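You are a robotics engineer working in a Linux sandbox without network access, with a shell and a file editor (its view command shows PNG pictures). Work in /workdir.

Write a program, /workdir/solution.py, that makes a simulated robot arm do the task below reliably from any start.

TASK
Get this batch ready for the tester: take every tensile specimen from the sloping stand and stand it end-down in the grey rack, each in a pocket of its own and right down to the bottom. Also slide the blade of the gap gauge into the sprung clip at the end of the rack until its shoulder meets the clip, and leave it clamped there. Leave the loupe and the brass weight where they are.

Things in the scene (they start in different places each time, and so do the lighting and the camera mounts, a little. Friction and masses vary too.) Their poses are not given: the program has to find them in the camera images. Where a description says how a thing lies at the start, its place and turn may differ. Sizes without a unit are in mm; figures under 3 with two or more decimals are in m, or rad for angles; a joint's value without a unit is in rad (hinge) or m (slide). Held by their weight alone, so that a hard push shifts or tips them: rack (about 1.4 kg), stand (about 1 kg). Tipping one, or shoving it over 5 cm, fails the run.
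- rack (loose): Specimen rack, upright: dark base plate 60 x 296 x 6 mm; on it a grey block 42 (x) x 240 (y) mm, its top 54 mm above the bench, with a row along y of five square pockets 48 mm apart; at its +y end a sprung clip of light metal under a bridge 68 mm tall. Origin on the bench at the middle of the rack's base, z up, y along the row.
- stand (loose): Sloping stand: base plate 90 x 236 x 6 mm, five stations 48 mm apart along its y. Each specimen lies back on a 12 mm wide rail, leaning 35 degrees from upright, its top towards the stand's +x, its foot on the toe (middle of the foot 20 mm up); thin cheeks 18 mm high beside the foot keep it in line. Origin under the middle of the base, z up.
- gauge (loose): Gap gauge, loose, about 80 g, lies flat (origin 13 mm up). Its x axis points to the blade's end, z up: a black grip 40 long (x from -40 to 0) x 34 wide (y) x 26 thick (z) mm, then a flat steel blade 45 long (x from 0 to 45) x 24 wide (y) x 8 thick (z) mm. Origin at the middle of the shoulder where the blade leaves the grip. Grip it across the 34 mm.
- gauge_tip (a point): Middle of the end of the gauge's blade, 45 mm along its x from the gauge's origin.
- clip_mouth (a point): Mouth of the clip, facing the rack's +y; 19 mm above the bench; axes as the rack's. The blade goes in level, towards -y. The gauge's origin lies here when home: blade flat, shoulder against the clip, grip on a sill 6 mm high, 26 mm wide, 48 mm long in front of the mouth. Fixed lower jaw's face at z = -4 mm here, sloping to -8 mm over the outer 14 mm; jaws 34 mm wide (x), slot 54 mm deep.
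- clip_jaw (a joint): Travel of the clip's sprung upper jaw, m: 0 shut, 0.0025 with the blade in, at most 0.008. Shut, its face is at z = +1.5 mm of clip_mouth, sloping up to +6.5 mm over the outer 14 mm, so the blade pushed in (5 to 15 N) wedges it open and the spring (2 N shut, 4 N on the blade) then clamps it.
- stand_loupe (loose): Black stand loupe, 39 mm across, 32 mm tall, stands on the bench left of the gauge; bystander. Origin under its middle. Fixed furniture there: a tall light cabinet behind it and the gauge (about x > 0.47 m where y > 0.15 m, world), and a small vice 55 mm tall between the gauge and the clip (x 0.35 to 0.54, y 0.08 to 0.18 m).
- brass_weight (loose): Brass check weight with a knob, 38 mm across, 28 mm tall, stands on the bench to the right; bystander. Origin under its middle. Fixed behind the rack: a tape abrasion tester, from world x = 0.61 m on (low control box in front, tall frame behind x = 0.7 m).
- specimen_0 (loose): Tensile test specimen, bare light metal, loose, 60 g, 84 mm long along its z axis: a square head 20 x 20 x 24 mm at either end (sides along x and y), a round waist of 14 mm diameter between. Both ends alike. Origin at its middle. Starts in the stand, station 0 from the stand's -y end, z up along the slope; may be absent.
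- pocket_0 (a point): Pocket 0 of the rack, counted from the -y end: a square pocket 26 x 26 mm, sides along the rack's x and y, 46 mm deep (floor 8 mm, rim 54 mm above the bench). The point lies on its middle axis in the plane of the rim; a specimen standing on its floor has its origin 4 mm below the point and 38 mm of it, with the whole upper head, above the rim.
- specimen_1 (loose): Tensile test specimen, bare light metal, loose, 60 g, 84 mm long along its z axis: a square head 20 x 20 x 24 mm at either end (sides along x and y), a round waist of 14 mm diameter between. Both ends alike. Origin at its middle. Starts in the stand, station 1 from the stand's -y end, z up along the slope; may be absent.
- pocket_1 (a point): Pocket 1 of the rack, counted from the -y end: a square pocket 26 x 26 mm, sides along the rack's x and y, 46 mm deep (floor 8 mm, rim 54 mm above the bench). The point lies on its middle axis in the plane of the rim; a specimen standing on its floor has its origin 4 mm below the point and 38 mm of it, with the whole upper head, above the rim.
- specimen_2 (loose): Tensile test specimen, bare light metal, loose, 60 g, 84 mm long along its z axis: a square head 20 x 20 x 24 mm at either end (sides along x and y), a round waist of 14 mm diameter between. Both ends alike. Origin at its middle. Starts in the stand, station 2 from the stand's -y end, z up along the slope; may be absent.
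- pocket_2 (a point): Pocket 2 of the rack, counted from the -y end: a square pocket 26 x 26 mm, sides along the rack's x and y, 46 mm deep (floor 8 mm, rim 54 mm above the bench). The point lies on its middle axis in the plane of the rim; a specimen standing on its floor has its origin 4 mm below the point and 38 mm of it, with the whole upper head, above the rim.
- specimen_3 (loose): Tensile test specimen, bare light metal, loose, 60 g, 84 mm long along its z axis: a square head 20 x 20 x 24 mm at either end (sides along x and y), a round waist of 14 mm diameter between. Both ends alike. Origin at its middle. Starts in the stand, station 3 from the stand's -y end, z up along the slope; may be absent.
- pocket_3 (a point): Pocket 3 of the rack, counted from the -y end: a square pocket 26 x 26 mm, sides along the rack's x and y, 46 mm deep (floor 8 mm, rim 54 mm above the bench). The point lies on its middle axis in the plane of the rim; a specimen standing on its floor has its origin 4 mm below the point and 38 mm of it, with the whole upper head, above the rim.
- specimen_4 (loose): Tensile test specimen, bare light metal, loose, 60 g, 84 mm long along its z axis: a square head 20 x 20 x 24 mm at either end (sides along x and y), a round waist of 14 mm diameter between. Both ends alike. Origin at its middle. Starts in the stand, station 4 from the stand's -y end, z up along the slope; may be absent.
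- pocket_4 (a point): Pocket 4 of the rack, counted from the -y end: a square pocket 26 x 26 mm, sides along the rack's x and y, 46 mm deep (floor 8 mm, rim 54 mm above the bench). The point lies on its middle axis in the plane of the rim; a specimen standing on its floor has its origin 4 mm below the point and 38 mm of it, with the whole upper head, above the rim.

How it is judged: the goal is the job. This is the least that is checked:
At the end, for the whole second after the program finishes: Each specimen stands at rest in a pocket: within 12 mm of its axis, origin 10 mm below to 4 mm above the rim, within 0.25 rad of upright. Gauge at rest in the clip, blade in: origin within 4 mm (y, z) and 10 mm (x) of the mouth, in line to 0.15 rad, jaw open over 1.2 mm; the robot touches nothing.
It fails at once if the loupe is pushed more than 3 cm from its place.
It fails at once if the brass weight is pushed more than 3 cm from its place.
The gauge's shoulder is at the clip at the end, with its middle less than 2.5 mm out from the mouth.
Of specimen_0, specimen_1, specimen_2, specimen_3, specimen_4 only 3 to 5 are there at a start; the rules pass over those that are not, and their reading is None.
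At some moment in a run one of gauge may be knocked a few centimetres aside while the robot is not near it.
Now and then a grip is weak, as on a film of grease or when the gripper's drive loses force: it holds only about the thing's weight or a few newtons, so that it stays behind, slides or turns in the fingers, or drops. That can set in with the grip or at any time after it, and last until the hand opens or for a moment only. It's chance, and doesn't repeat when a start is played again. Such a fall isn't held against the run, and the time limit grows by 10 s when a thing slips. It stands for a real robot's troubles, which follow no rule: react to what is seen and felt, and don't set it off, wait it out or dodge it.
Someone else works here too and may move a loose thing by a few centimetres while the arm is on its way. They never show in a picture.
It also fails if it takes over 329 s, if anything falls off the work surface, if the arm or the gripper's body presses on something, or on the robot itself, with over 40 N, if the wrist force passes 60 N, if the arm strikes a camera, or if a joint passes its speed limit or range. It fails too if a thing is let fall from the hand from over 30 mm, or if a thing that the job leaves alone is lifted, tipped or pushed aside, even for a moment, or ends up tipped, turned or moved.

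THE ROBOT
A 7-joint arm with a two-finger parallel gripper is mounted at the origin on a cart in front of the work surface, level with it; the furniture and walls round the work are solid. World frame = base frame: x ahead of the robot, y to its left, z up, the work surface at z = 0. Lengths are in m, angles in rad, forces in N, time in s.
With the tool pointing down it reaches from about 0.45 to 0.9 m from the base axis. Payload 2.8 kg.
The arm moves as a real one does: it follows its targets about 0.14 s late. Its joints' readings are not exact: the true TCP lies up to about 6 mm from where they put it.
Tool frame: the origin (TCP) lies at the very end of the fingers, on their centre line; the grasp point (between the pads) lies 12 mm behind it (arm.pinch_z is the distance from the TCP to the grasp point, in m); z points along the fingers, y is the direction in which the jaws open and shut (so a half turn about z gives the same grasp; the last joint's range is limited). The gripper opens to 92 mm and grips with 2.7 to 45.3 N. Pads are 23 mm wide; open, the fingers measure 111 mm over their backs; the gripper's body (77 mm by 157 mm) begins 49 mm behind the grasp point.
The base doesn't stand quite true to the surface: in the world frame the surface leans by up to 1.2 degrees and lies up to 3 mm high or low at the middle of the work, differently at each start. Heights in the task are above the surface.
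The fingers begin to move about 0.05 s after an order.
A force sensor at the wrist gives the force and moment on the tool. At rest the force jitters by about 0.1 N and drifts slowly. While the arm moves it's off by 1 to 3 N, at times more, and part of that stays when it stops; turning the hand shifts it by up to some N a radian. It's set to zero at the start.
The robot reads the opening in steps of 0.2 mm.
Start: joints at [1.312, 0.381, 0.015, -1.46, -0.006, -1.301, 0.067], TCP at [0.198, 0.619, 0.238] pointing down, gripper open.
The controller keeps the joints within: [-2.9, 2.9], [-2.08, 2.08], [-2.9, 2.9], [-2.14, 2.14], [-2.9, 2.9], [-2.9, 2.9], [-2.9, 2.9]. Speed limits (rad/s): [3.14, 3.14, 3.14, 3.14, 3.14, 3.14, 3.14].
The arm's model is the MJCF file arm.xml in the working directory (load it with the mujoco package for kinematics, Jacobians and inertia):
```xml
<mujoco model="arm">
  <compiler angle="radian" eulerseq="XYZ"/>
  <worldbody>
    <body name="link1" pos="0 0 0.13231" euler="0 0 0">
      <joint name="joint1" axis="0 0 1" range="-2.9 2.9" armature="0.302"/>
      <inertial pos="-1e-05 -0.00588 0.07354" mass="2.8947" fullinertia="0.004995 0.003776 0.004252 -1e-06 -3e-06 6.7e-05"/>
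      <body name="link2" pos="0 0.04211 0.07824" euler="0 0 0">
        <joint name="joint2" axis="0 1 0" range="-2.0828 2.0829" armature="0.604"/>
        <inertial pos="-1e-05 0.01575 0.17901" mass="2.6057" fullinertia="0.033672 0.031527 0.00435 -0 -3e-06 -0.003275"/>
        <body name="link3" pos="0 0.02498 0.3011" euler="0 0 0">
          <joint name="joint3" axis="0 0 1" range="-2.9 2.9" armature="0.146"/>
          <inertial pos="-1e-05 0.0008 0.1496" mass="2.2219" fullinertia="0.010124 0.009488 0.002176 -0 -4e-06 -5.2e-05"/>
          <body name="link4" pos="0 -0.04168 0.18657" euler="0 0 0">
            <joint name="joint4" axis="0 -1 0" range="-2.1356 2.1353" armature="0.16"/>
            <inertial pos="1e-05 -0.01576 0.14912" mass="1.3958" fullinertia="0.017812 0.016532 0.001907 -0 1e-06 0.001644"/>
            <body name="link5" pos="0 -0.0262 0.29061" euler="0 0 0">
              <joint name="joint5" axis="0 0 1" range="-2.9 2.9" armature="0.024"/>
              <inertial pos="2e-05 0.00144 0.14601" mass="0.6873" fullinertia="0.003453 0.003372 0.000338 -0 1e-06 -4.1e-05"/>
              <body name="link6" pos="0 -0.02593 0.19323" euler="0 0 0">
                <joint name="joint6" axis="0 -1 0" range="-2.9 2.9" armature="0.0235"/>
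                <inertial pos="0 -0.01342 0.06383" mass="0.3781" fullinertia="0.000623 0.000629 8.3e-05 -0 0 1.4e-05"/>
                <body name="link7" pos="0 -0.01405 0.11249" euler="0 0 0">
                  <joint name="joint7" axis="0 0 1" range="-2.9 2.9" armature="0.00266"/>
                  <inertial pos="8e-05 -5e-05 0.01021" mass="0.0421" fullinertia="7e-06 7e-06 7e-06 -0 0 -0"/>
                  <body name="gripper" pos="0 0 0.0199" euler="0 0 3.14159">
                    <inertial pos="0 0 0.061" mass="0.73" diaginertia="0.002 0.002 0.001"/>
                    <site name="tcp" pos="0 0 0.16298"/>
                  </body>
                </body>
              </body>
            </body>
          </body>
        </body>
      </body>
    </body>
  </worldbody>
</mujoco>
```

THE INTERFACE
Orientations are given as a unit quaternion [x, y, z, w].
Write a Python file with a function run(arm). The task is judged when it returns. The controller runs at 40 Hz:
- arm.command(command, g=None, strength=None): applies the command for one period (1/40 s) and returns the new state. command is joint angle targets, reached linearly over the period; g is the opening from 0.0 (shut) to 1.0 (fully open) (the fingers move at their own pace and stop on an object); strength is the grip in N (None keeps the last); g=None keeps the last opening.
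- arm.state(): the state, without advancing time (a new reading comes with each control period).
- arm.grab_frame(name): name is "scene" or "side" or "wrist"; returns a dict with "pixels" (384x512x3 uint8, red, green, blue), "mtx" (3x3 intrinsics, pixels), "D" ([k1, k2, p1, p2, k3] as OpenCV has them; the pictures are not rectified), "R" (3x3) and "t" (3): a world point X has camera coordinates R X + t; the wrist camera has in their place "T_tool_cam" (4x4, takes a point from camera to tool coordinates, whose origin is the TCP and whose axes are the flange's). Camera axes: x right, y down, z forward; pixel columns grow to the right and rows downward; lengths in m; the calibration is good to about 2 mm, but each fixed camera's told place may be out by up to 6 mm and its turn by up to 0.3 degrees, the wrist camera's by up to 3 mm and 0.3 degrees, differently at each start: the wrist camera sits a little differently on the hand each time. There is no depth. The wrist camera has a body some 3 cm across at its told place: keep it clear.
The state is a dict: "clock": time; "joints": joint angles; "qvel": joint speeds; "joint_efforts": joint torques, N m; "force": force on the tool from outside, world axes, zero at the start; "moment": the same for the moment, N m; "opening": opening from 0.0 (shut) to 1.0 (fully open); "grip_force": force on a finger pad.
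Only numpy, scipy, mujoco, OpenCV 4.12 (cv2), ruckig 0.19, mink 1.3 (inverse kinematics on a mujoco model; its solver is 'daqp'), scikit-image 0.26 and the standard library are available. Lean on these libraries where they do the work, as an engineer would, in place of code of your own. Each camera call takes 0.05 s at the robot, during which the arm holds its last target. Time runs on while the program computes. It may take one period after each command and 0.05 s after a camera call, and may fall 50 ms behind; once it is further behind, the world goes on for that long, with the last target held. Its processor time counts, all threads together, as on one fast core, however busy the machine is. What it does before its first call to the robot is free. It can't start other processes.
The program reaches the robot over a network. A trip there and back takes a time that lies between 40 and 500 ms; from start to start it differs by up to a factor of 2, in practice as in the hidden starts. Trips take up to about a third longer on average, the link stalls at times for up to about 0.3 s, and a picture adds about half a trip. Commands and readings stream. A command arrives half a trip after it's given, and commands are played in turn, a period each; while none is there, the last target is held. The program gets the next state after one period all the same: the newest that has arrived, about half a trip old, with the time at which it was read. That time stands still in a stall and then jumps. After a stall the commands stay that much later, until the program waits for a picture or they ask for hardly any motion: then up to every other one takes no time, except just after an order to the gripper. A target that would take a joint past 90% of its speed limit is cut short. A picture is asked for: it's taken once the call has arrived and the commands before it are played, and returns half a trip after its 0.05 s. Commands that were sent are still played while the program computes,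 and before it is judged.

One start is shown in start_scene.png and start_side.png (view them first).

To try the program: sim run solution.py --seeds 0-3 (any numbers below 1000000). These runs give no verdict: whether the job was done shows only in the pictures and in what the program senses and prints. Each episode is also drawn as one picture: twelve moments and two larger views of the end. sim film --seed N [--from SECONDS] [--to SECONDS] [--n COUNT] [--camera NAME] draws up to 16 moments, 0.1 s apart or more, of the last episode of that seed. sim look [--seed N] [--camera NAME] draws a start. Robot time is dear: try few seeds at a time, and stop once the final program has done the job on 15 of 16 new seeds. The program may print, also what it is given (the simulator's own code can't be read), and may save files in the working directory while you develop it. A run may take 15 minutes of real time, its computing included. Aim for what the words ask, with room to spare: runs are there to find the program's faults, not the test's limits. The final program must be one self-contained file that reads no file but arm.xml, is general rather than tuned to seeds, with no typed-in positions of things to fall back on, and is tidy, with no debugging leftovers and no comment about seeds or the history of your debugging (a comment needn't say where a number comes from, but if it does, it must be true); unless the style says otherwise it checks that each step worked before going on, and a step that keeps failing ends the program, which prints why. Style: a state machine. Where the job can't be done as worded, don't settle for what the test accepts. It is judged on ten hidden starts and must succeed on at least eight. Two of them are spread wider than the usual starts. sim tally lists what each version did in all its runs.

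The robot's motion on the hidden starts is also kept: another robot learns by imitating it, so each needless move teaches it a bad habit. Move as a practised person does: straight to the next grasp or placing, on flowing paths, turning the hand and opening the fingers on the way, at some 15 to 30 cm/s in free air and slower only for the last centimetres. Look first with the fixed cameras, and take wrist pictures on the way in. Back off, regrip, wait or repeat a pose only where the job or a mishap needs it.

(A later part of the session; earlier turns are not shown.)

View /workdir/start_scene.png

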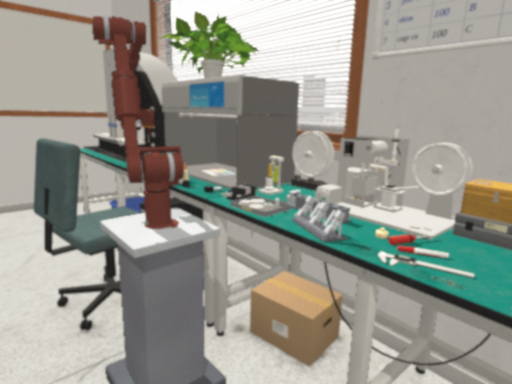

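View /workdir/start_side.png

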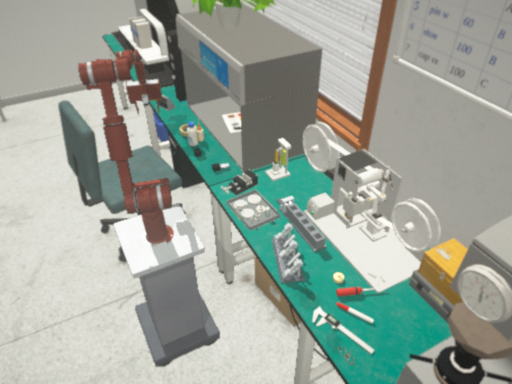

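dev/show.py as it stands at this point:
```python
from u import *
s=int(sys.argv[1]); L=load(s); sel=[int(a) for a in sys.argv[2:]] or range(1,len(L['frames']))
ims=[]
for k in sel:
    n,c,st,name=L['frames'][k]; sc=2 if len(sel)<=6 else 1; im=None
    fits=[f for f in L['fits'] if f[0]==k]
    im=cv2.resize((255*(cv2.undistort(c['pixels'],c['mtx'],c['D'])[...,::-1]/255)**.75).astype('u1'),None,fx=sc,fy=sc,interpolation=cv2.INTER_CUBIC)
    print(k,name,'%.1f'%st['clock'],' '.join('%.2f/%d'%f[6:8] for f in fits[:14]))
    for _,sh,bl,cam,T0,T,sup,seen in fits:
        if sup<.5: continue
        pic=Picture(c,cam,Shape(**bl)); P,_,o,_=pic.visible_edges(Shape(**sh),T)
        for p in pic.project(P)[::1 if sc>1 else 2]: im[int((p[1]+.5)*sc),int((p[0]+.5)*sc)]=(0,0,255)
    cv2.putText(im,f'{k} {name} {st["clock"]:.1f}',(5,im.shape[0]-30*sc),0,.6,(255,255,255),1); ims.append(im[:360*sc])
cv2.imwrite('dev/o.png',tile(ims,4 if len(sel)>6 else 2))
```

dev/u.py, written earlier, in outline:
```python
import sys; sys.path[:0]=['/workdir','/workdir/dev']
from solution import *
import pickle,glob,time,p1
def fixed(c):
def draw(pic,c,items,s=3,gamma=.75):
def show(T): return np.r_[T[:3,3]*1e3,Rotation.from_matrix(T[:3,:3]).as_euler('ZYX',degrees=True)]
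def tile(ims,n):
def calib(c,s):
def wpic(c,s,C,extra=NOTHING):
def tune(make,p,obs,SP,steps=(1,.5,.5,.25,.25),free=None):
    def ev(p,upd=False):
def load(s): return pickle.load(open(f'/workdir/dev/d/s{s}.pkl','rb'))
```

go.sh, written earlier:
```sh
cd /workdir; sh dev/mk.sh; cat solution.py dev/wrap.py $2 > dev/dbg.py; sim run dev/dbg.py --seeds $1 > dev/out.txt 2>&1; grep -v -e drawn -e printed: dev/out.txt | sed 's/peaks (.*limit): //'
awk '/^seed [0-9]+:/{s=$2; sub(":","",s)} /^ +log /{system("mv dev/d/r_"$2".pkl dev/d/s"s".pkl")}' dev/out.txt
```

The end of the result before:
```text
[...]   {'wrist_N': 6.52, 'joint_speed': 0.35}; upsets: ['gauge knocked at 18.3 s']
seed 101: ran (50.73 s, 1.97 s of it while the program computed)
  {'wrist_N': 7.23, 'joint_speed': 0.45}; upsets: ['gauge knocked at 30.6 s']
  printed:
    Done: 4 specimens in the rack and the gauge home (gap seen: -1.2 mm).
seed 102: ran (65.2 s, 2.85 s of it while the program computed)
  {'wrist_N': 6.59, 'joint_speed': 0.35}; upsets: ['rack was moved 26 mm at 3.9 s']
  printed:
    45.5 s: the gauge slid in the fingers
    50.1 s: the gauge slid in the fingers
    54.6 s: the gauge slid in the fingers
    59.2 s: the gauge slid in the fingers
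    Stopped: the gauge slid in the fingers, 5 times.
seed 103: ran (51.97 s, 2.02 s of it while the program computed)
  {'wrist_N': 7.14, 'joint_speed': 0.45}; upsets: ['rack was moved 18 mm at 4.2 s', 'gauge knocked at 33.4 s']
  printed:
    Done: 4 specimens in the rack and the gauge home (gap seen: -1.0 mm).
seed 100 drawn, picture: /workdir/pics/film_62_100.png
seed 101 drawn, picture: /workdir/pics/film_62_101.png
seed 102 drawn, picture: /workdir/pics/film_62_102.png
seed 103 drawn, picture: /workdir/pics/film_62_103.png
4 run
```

```bash
cd /workdir && sim film --seed 100 --from 39 --to 42.6 --n 6 --camera side; sh dev/go.sh 102; python dev/show.py 102 9 10 11 12 13 14 | cut -c1-140
```

View /workdir/pics/film_62_100.png

View /workdir/dev/o.png

```text
picture: /workdir/pics/part_2_100.png
seed 102: ran (65.27 s, 3.03 s of it while the program computed)
  {'wrist_N': 6.98, 'joint_speed': 0.35}; upsets: ['rack was moved 26 mm at 4.0 s']
    45.6 s: the gauge slid in the fingers
      push: shoved 2.8 gauge [-5.8, -1.8, 0.0, 0.1, -0.1, -0.3] F [-1.  -0.1 -4.4]
    50.1 s: the gauge slid in the fingers
      push: shoved 3.1 gauge [-8.5, -1.0, -0.0, 0.6, -0.3, -0.4] F [0.8 4.  4.4]
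    54.7 s: the gauge slid in the fingers
      push: shoved 3.7 gauge [-8.0, -0.6, -0.0, 0.6, -0.3, -0.4] F [0.7 3.3 3.6]
    59.2 s: the gauge slid in the fingers
      push: shoved 4.0 gauge [-4.1, 0.1, -0.0, 0.7, -0.4, -0.9] F [0.6 3.6 3.7]
    Stopped: the gauge slid in the fingers, 5 times.
    log 1799222303.424
1 run
9 approach_gauge 37.6 0.98/378 0.98/378
10 aim_gauge 42.4 0.84/575 0.82/579 0.80/585 0.79/594 0.86/575 0.96/820 0.95/820
11 check_push 45.6 0.61/1329 0.61/1329 0.69/168 0.92/110 0.55/187
12 approach_gauge 47.5 0.82/973 0.82/973 0.98/162 0.98/162
13 check_push 50.1 0.60/1334 0.60/1334 0.75/111 0.97/64 0.78/116
14 approach_gauge 52.0 0.77/954 0.77/954 0.97/162 0.97/162
```

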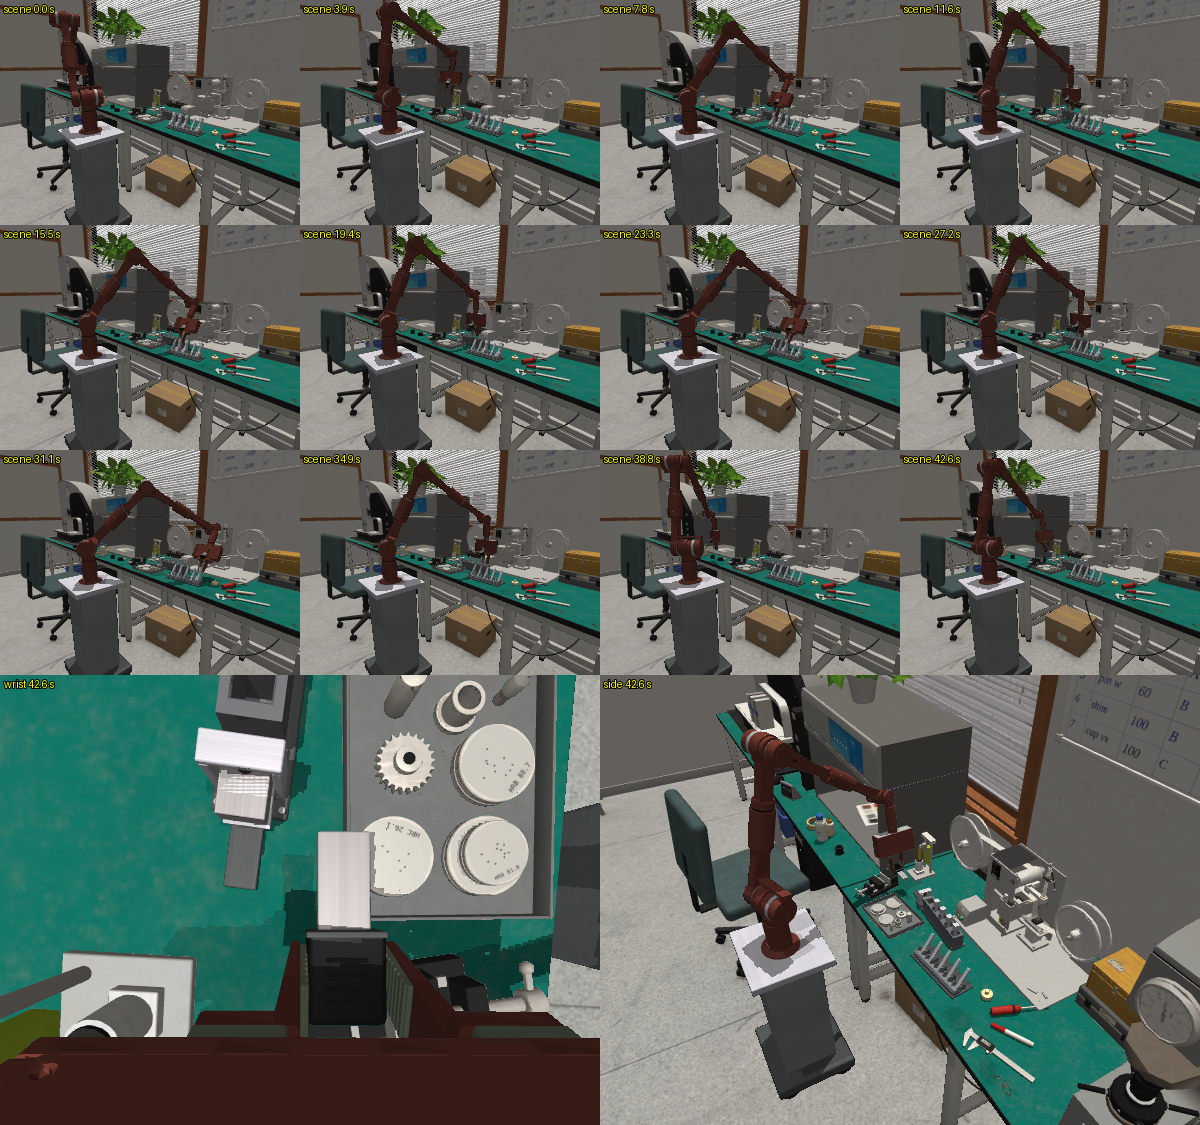

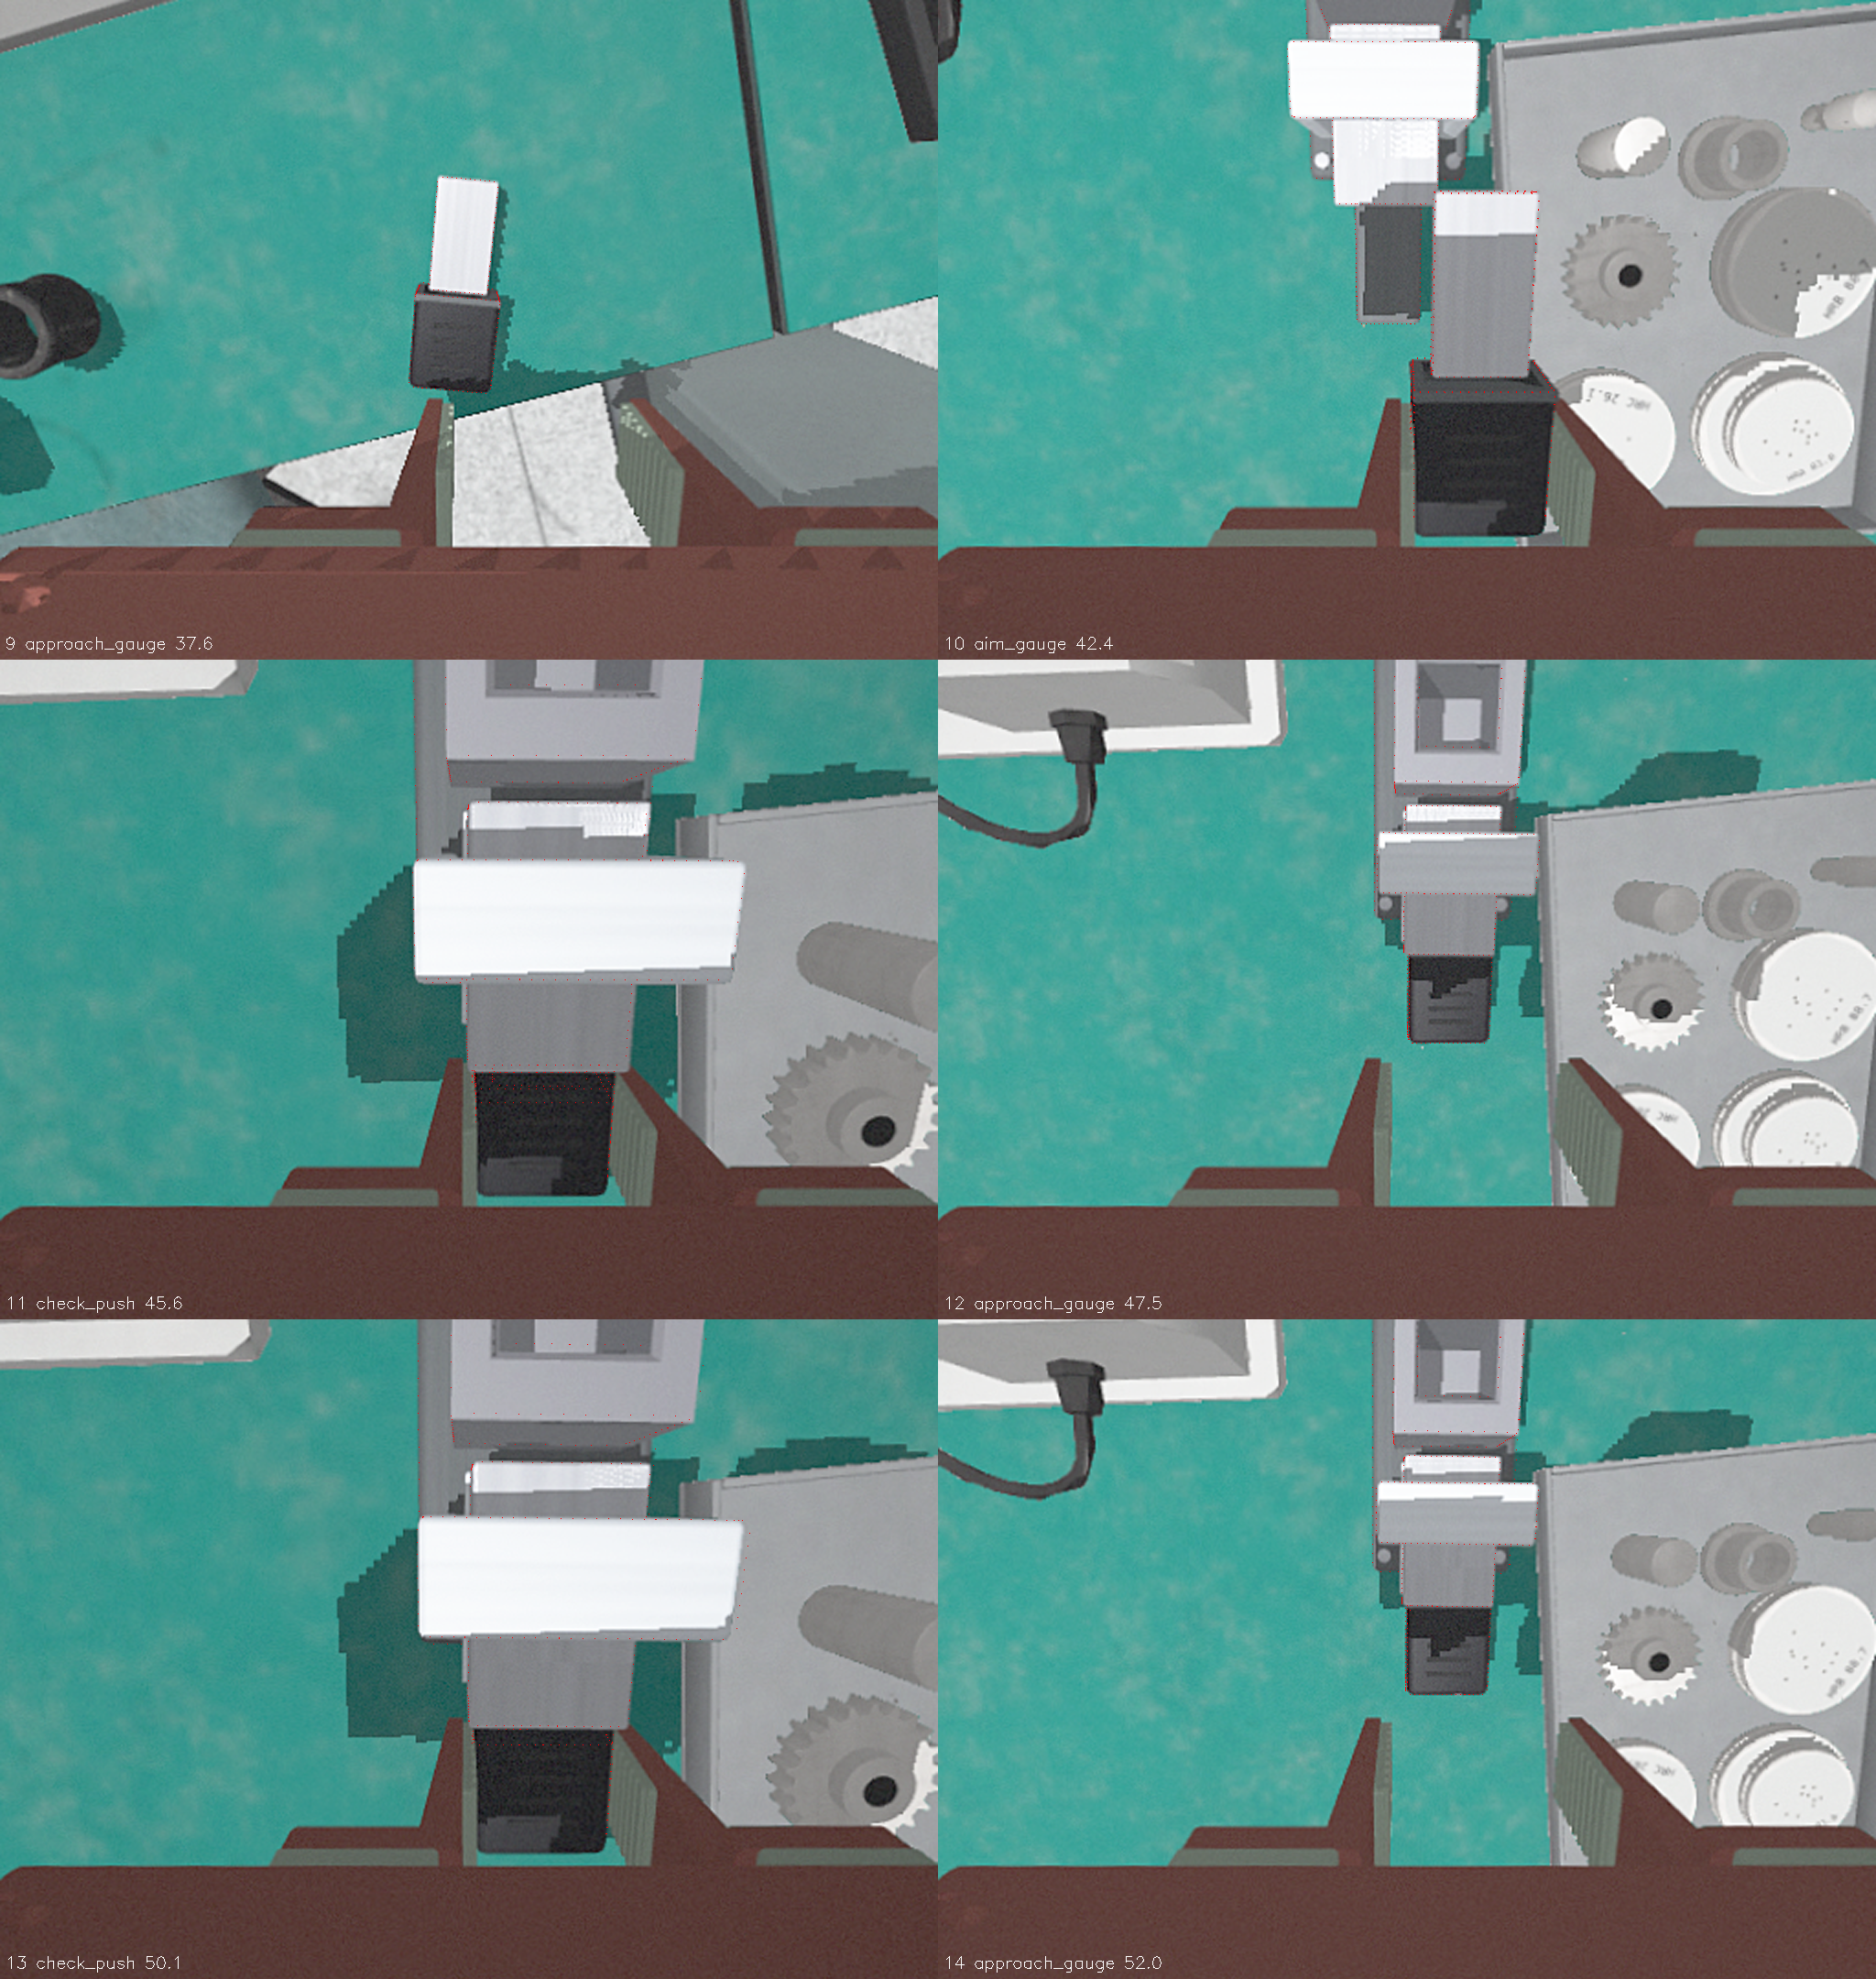

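```bash
cd /workdir && cat > dev/t23.py <<'E'
from u import *
fs=sorted(glob.glob('dev/d/p0_*.pkl')); d=pickle.load(open(fs[2],'rb')); print(type(d), d.keys() if hasattr(d,'keys') else len(d))
E
python dev/t23.py; cat dev/p0.py | head -20
```

View /workdir/pics/part_2_100.png

```text
<class 'tuple'> 2
import numpy as np, pickle, time, os
def run(arm):
    s=arm.state()
    fr={n:arm.grab_frame(n) for n in ("scene","side","wrist")}
    print(arm.state()['clock'])
    k=len([f for f in os.listdir('dev/d') if f.startswith('p0')])
    pickle.dump((s,fr),open(f'dev/d/p0_{time.time():.3f}.pkl','wb'))
```

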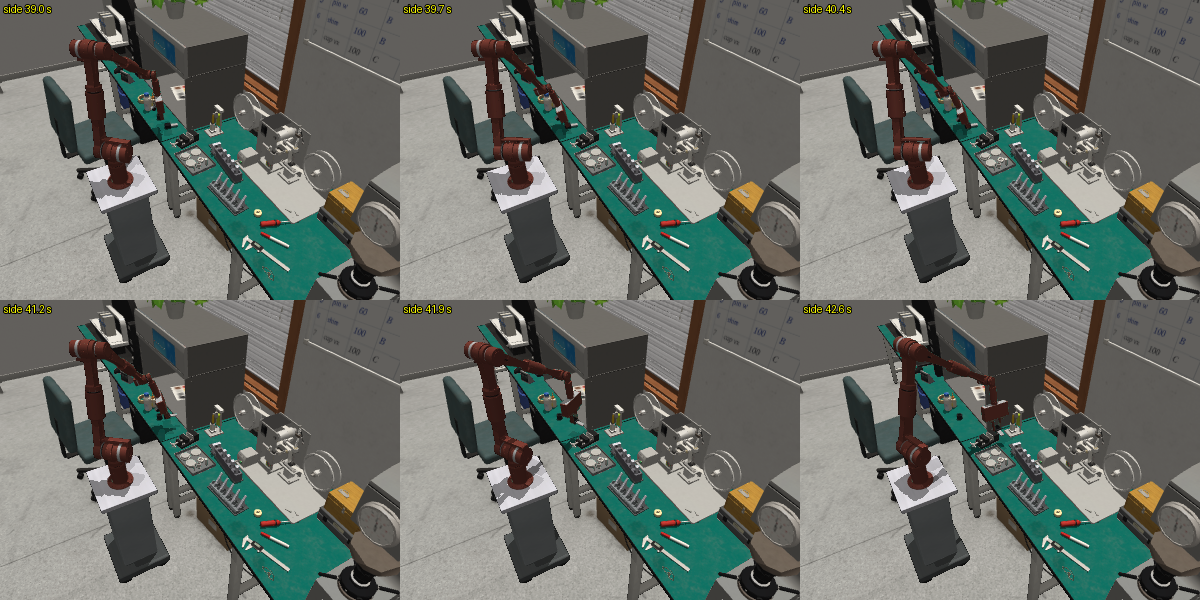

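```bash
cd /workdir && cat > dev/t23.py <<'E'
from u import *
fs=sorted(glob.glob('dev/d/p0_*.pkl')); s,fr=pickle.load(open(fs[2],'rb'))
ims=[]
m=mujoco.MjModel.from_xml_path('arm.xml'); D=mujoco.MjData(m); D.qpos[:]=s['joints']; mujoco.mj_forward(m,D)
for n,(x0,y0) in (('side',(100,0)),('scene',(60,20))):
    c=fr[n]; pic=fixed(c); sc=4
    im=draw(pic,c,[],sc)
    P=lambda p:tuple(int(v) for v in (pic.project(apply(inv(pic.camera),np.array(p,float)))+.5)*sc)
    for C in FURNITURE.corners:
        for a in C:
            for b in C:
                if (np.abs(a-b)>1e-6).sum()==1: cv2.line(im,P(a),P(b),(0,0,255),1)
    for z in np.arange(0,.61,.1): cv2.circle(im,P((.505,.19,z)),4,(0,255,255),-1)
    for b in (5,6,7): 
        cv2.circle(im,P(D.xpos[b]),3,(255,255,0),-1); r=.045/apply(inv(pic.camera),D.xpos[b])[2]*pic.K[0,0]*sc; cv2.circle(im,P(D.xpos[b]),int(r),(255,255,0),1)
    ims.append(im[y0*sc:(y0+250)*sc,x0*sc:(x0+260)*sc]); print(pic.camera[:3,3])
cv2.imwrite('dev/o.png',np.hstack(ims))
print(apply(inv(p1.fk(s['joints'])),D.xpos[4:])*1e3)
E
python dev/t23.py
```

View /workdir/dev/o.png

```text
[-0.18 -1.28  1.28]
[-0.44 -1.06  0.41]
[[-469.38  -34.16 -425.74]
 [-188.4   -27.16 -347.38]
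 [  -0.96  -14.02 -295.37]
 [   0.      0.   -182.88]
 [   0.     -0.   -162.98]]
```

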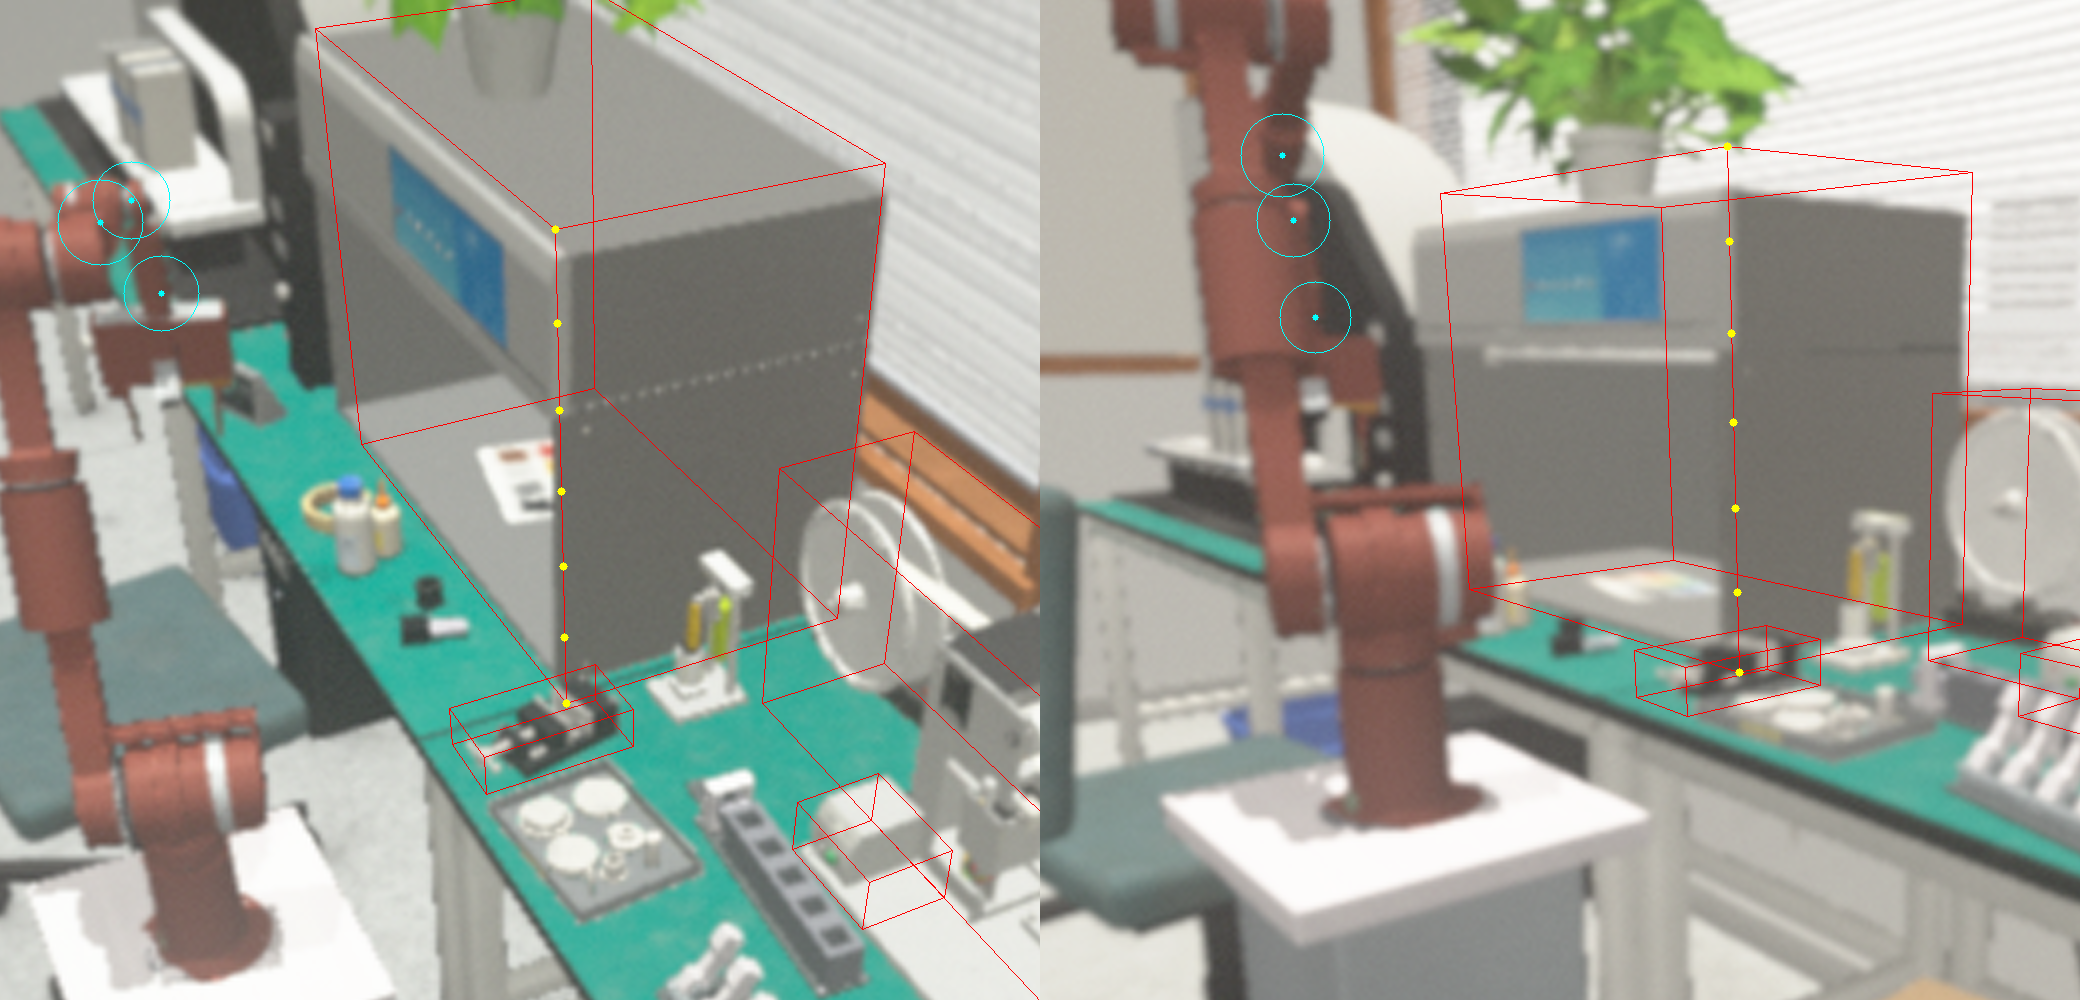

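```bash
cd /workdir && cat > dev/t24.py <<'E'
from u import *
fs=sorted(glob.glob('dev/d/p0_*.pkl')); s,fr=pickle.load(open(fs[2],'rb'))
A,B=fixed(fr['side']),fixed(fr['scene'])
def ray(p,uv): return p.camera[:3,3],unit(p.camera[:3,:3]@np.linalg.solve(p.K,[*uv,1]))
a=lambda u,v:ray(A,(u/4-.5+100,v/4-.5)); b=lambda u,v:ray(B,((u-1040)/4-.5+60,v/4-.5+20))
def tri(*R):
    M=sum(np.eye(3)-np.outer(d,d) for o,d in R); X=np.linalg.solve(M,sum((np.eye(3)-np.outer(d,d))@o for o,d in R)); return X*1e3,[round(np.linalg.norm(np.cross(X-o,d))*1e3,1) for o,d in R]
def onz(r,z): o,d=r; return (o+d*(z/1e3-o[2])/d[2])*1e3
print('cab top',tri(a(568,252),b(1735,192)),'bottom',onz(a(560,680),0),'side wall back',onz(a(680,652),0))
print('tube top',tri(a(725,570),b(1880,522)),'ends',onz(a(700,556),150),onz(a(750,588),150),'base',onz(a(648,682),10),onz(a(680,718),10),onz(a(746,698),10))
print('bottle',tri(a(382,485),b(1513,550)),onz(a(385,552),0),'big',onz(a(355,566),0),'loupe',onz(a(429,597),0))
ims=[]
for f in fs[2:14:2]:
    s,fr=pickle.load(open(f,'rb')); ims.append(draw(fixed(fr['side']),fr['side'],[],4)[420:900,650:1400])
cv2.imwrite('dev/o.png',tile(ims,3))
E
python dev/t24.py
```

View /workdir/dev/o.png

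```text
cab top (array([536.37, 222.52, 557.43]), [np.float64(2.1), np.float64(2.1)]) bottom [518.78 236.47   0.  ] side wall back [680.73 219.71   0.  ]
tube top (array([690.38, 137.6 , 171.24]), [np.float64(0.8), np.float64(0.8)]) ends [695.57 204.13 150.  ] [714.74 117.29 150.  ] base [608.55 171.31  10.  ] [609.46  90.74  10.  ] [700.37  88.23  10.  ]
bottle (array([433.12, 605.05, 107.3 ]), [np.float64(1.7), np.float64(1.7)]) [430.   607.74   0.  ] big [381.01 593.8    0.  ] loupe [442.49 479.35   0.  ]
```

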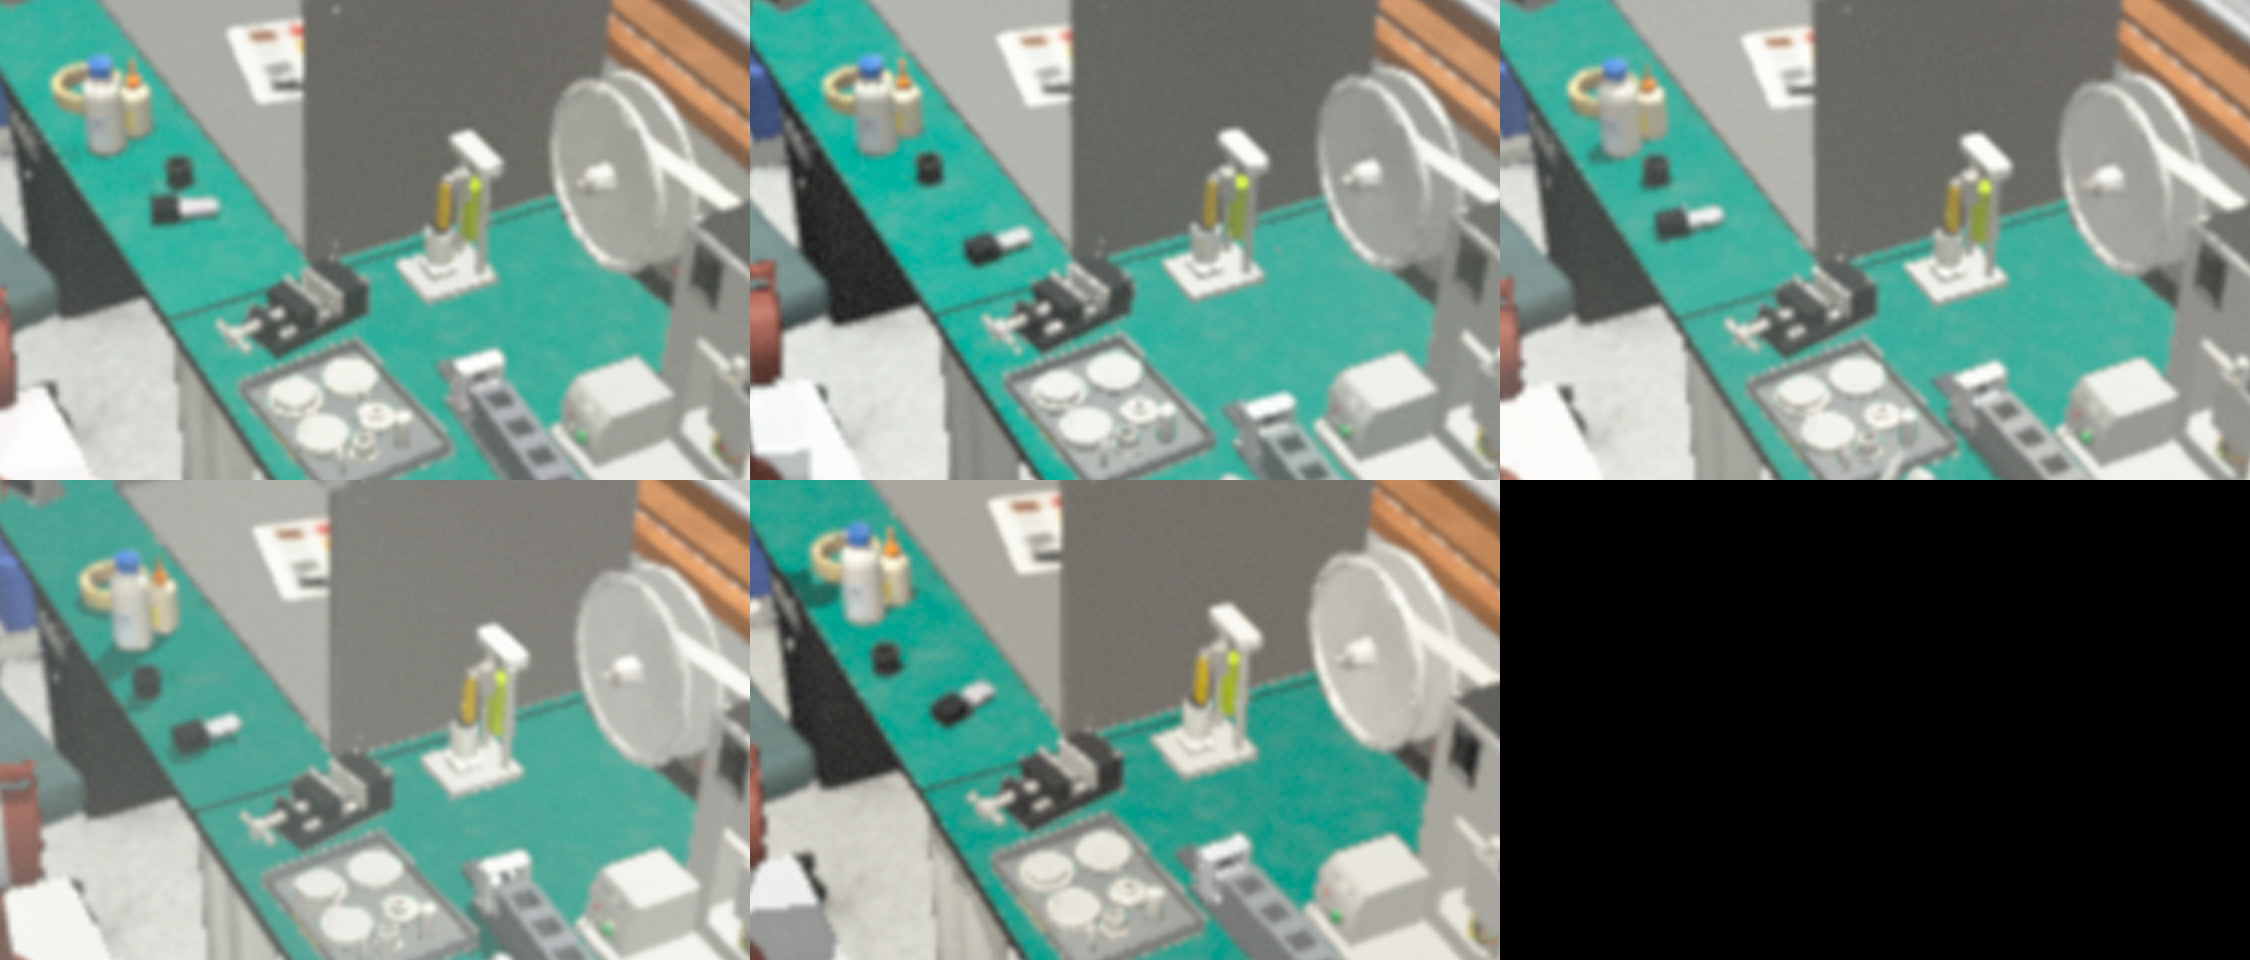

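```bash
cd /workdir && cat > dev/p_100.py <<'E'

_cg=Job.carry_gauge
def carry_gauge(self,first=None):
    r=self.robot; t0=r.tick; print('gauge',_show(self.scene.gauge),'rack',_show(self.scene.rack),'held',_show(self.held)); k=[0]
    def tick():
        t0(); k[0]+=1
        if k[0]>55 and k[0]%4==0: print('%.2f'%r.state['clock'],np.round(r.state['joints'],3).tolist(),_show(r.tool),_show(r.target)[:3])
    r.tick=tick
    return _cg(self,first)
Job.carry_gauge=carry_gauge
E
sh dev/go.sh 100 dev/p_100.py
```

```text
seed 100: stopped at 42.66 s: the arm or the gripper's body pressed on something with over 40 N (arm wrist1 on light_booth_c3) (42.66 s, 1.77 s of it while the program computed)
  {'wrist_N': 6.27, 'joint_speed': 0.35}; upsets: ['gauge knocked at 18.3 s']
    gauge [447.4, 318.0, 13.8, -15.4, 0.1, -0.0] rack [564.8, -175.9, 1.6, -4.7, 0.4, -0.7] held [17.0, 0.0, 0.6, -0.0, -17.2, 180.0]
    41.66 [0.703, 0.106, -0.019, -2.078, -0.182, -0.868, 1.462] [422.3, 239.7, 132.2, -38.5, -9.1, -176.3] [414.1, 152.8, 149.5]
    41.73 [0.665, 0.089, -0.024, -2.082, -0.145, -0.89, 1.481] [420.4, 222.0, 135.9, -43.3, -7.3, -176.3] [419.6, 132.7, 149.8]
    41.86 [0.599, 0.065, -0.031, -2.085, -0.091, -0.931, 1.515] [417.3, 192.5, 142.0, -51.4, -4.6, -176.8] [434.3, 116.5, 144.9]
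    41.91 [0.572, 0.057, -0.034, -2.084, -0.072, -0.948, 1.53] [416.0, 180.7, 144.3, -54.6, -3.7, -177.2] [454.8, 102.6, 136.7]
    41.91 [0.572, 0.057, -0.034, -2.084, -0.072, -0.948, 1.53] [416.0, 180.7, 144.3, -54.6, -3.7, -177.2] [476.5, 89.3, 127.9]
    42.16 [0.446, 0.067, -0.046, -2.062, -0.038, -1.019, 1.638] [424.1, 124.6, 147.3, -69.7, -2.1, 179.7] [498.3, 76.0, 119.0]
    42.25 [0.423, 0.091, -0.045, -2.045, -0.052, -1.028, 1.677] [433.2, 113.7, 144.4, -72.9, -2.9, 179.0] [520.0, 62.7, 110.2]
    42.36 [0.398, 0.137, -0.036, -2.015, -0.09, -1.031, 1.742] [451.4, 103.0, 137.3, -76.2, -4.9, 178.3] [540.0, 50.5, 102.0]
    42.46 [0.374, 0.188, -0.029, -1.982, -0.134, -1.028, 1.809] [473.6, 90.9, 129.0, -79.6, -7.3, 178.2] [554.0, 42.0, 96.3]
    42.56 [0.351, 0.241, -0.022, -1.946, -0.182, -1.032, 1.885] [495.0, 77.7, 120.1, -83.3, -9.9, 178.0] [559.8, 38.4, 93.9]
1 run
```

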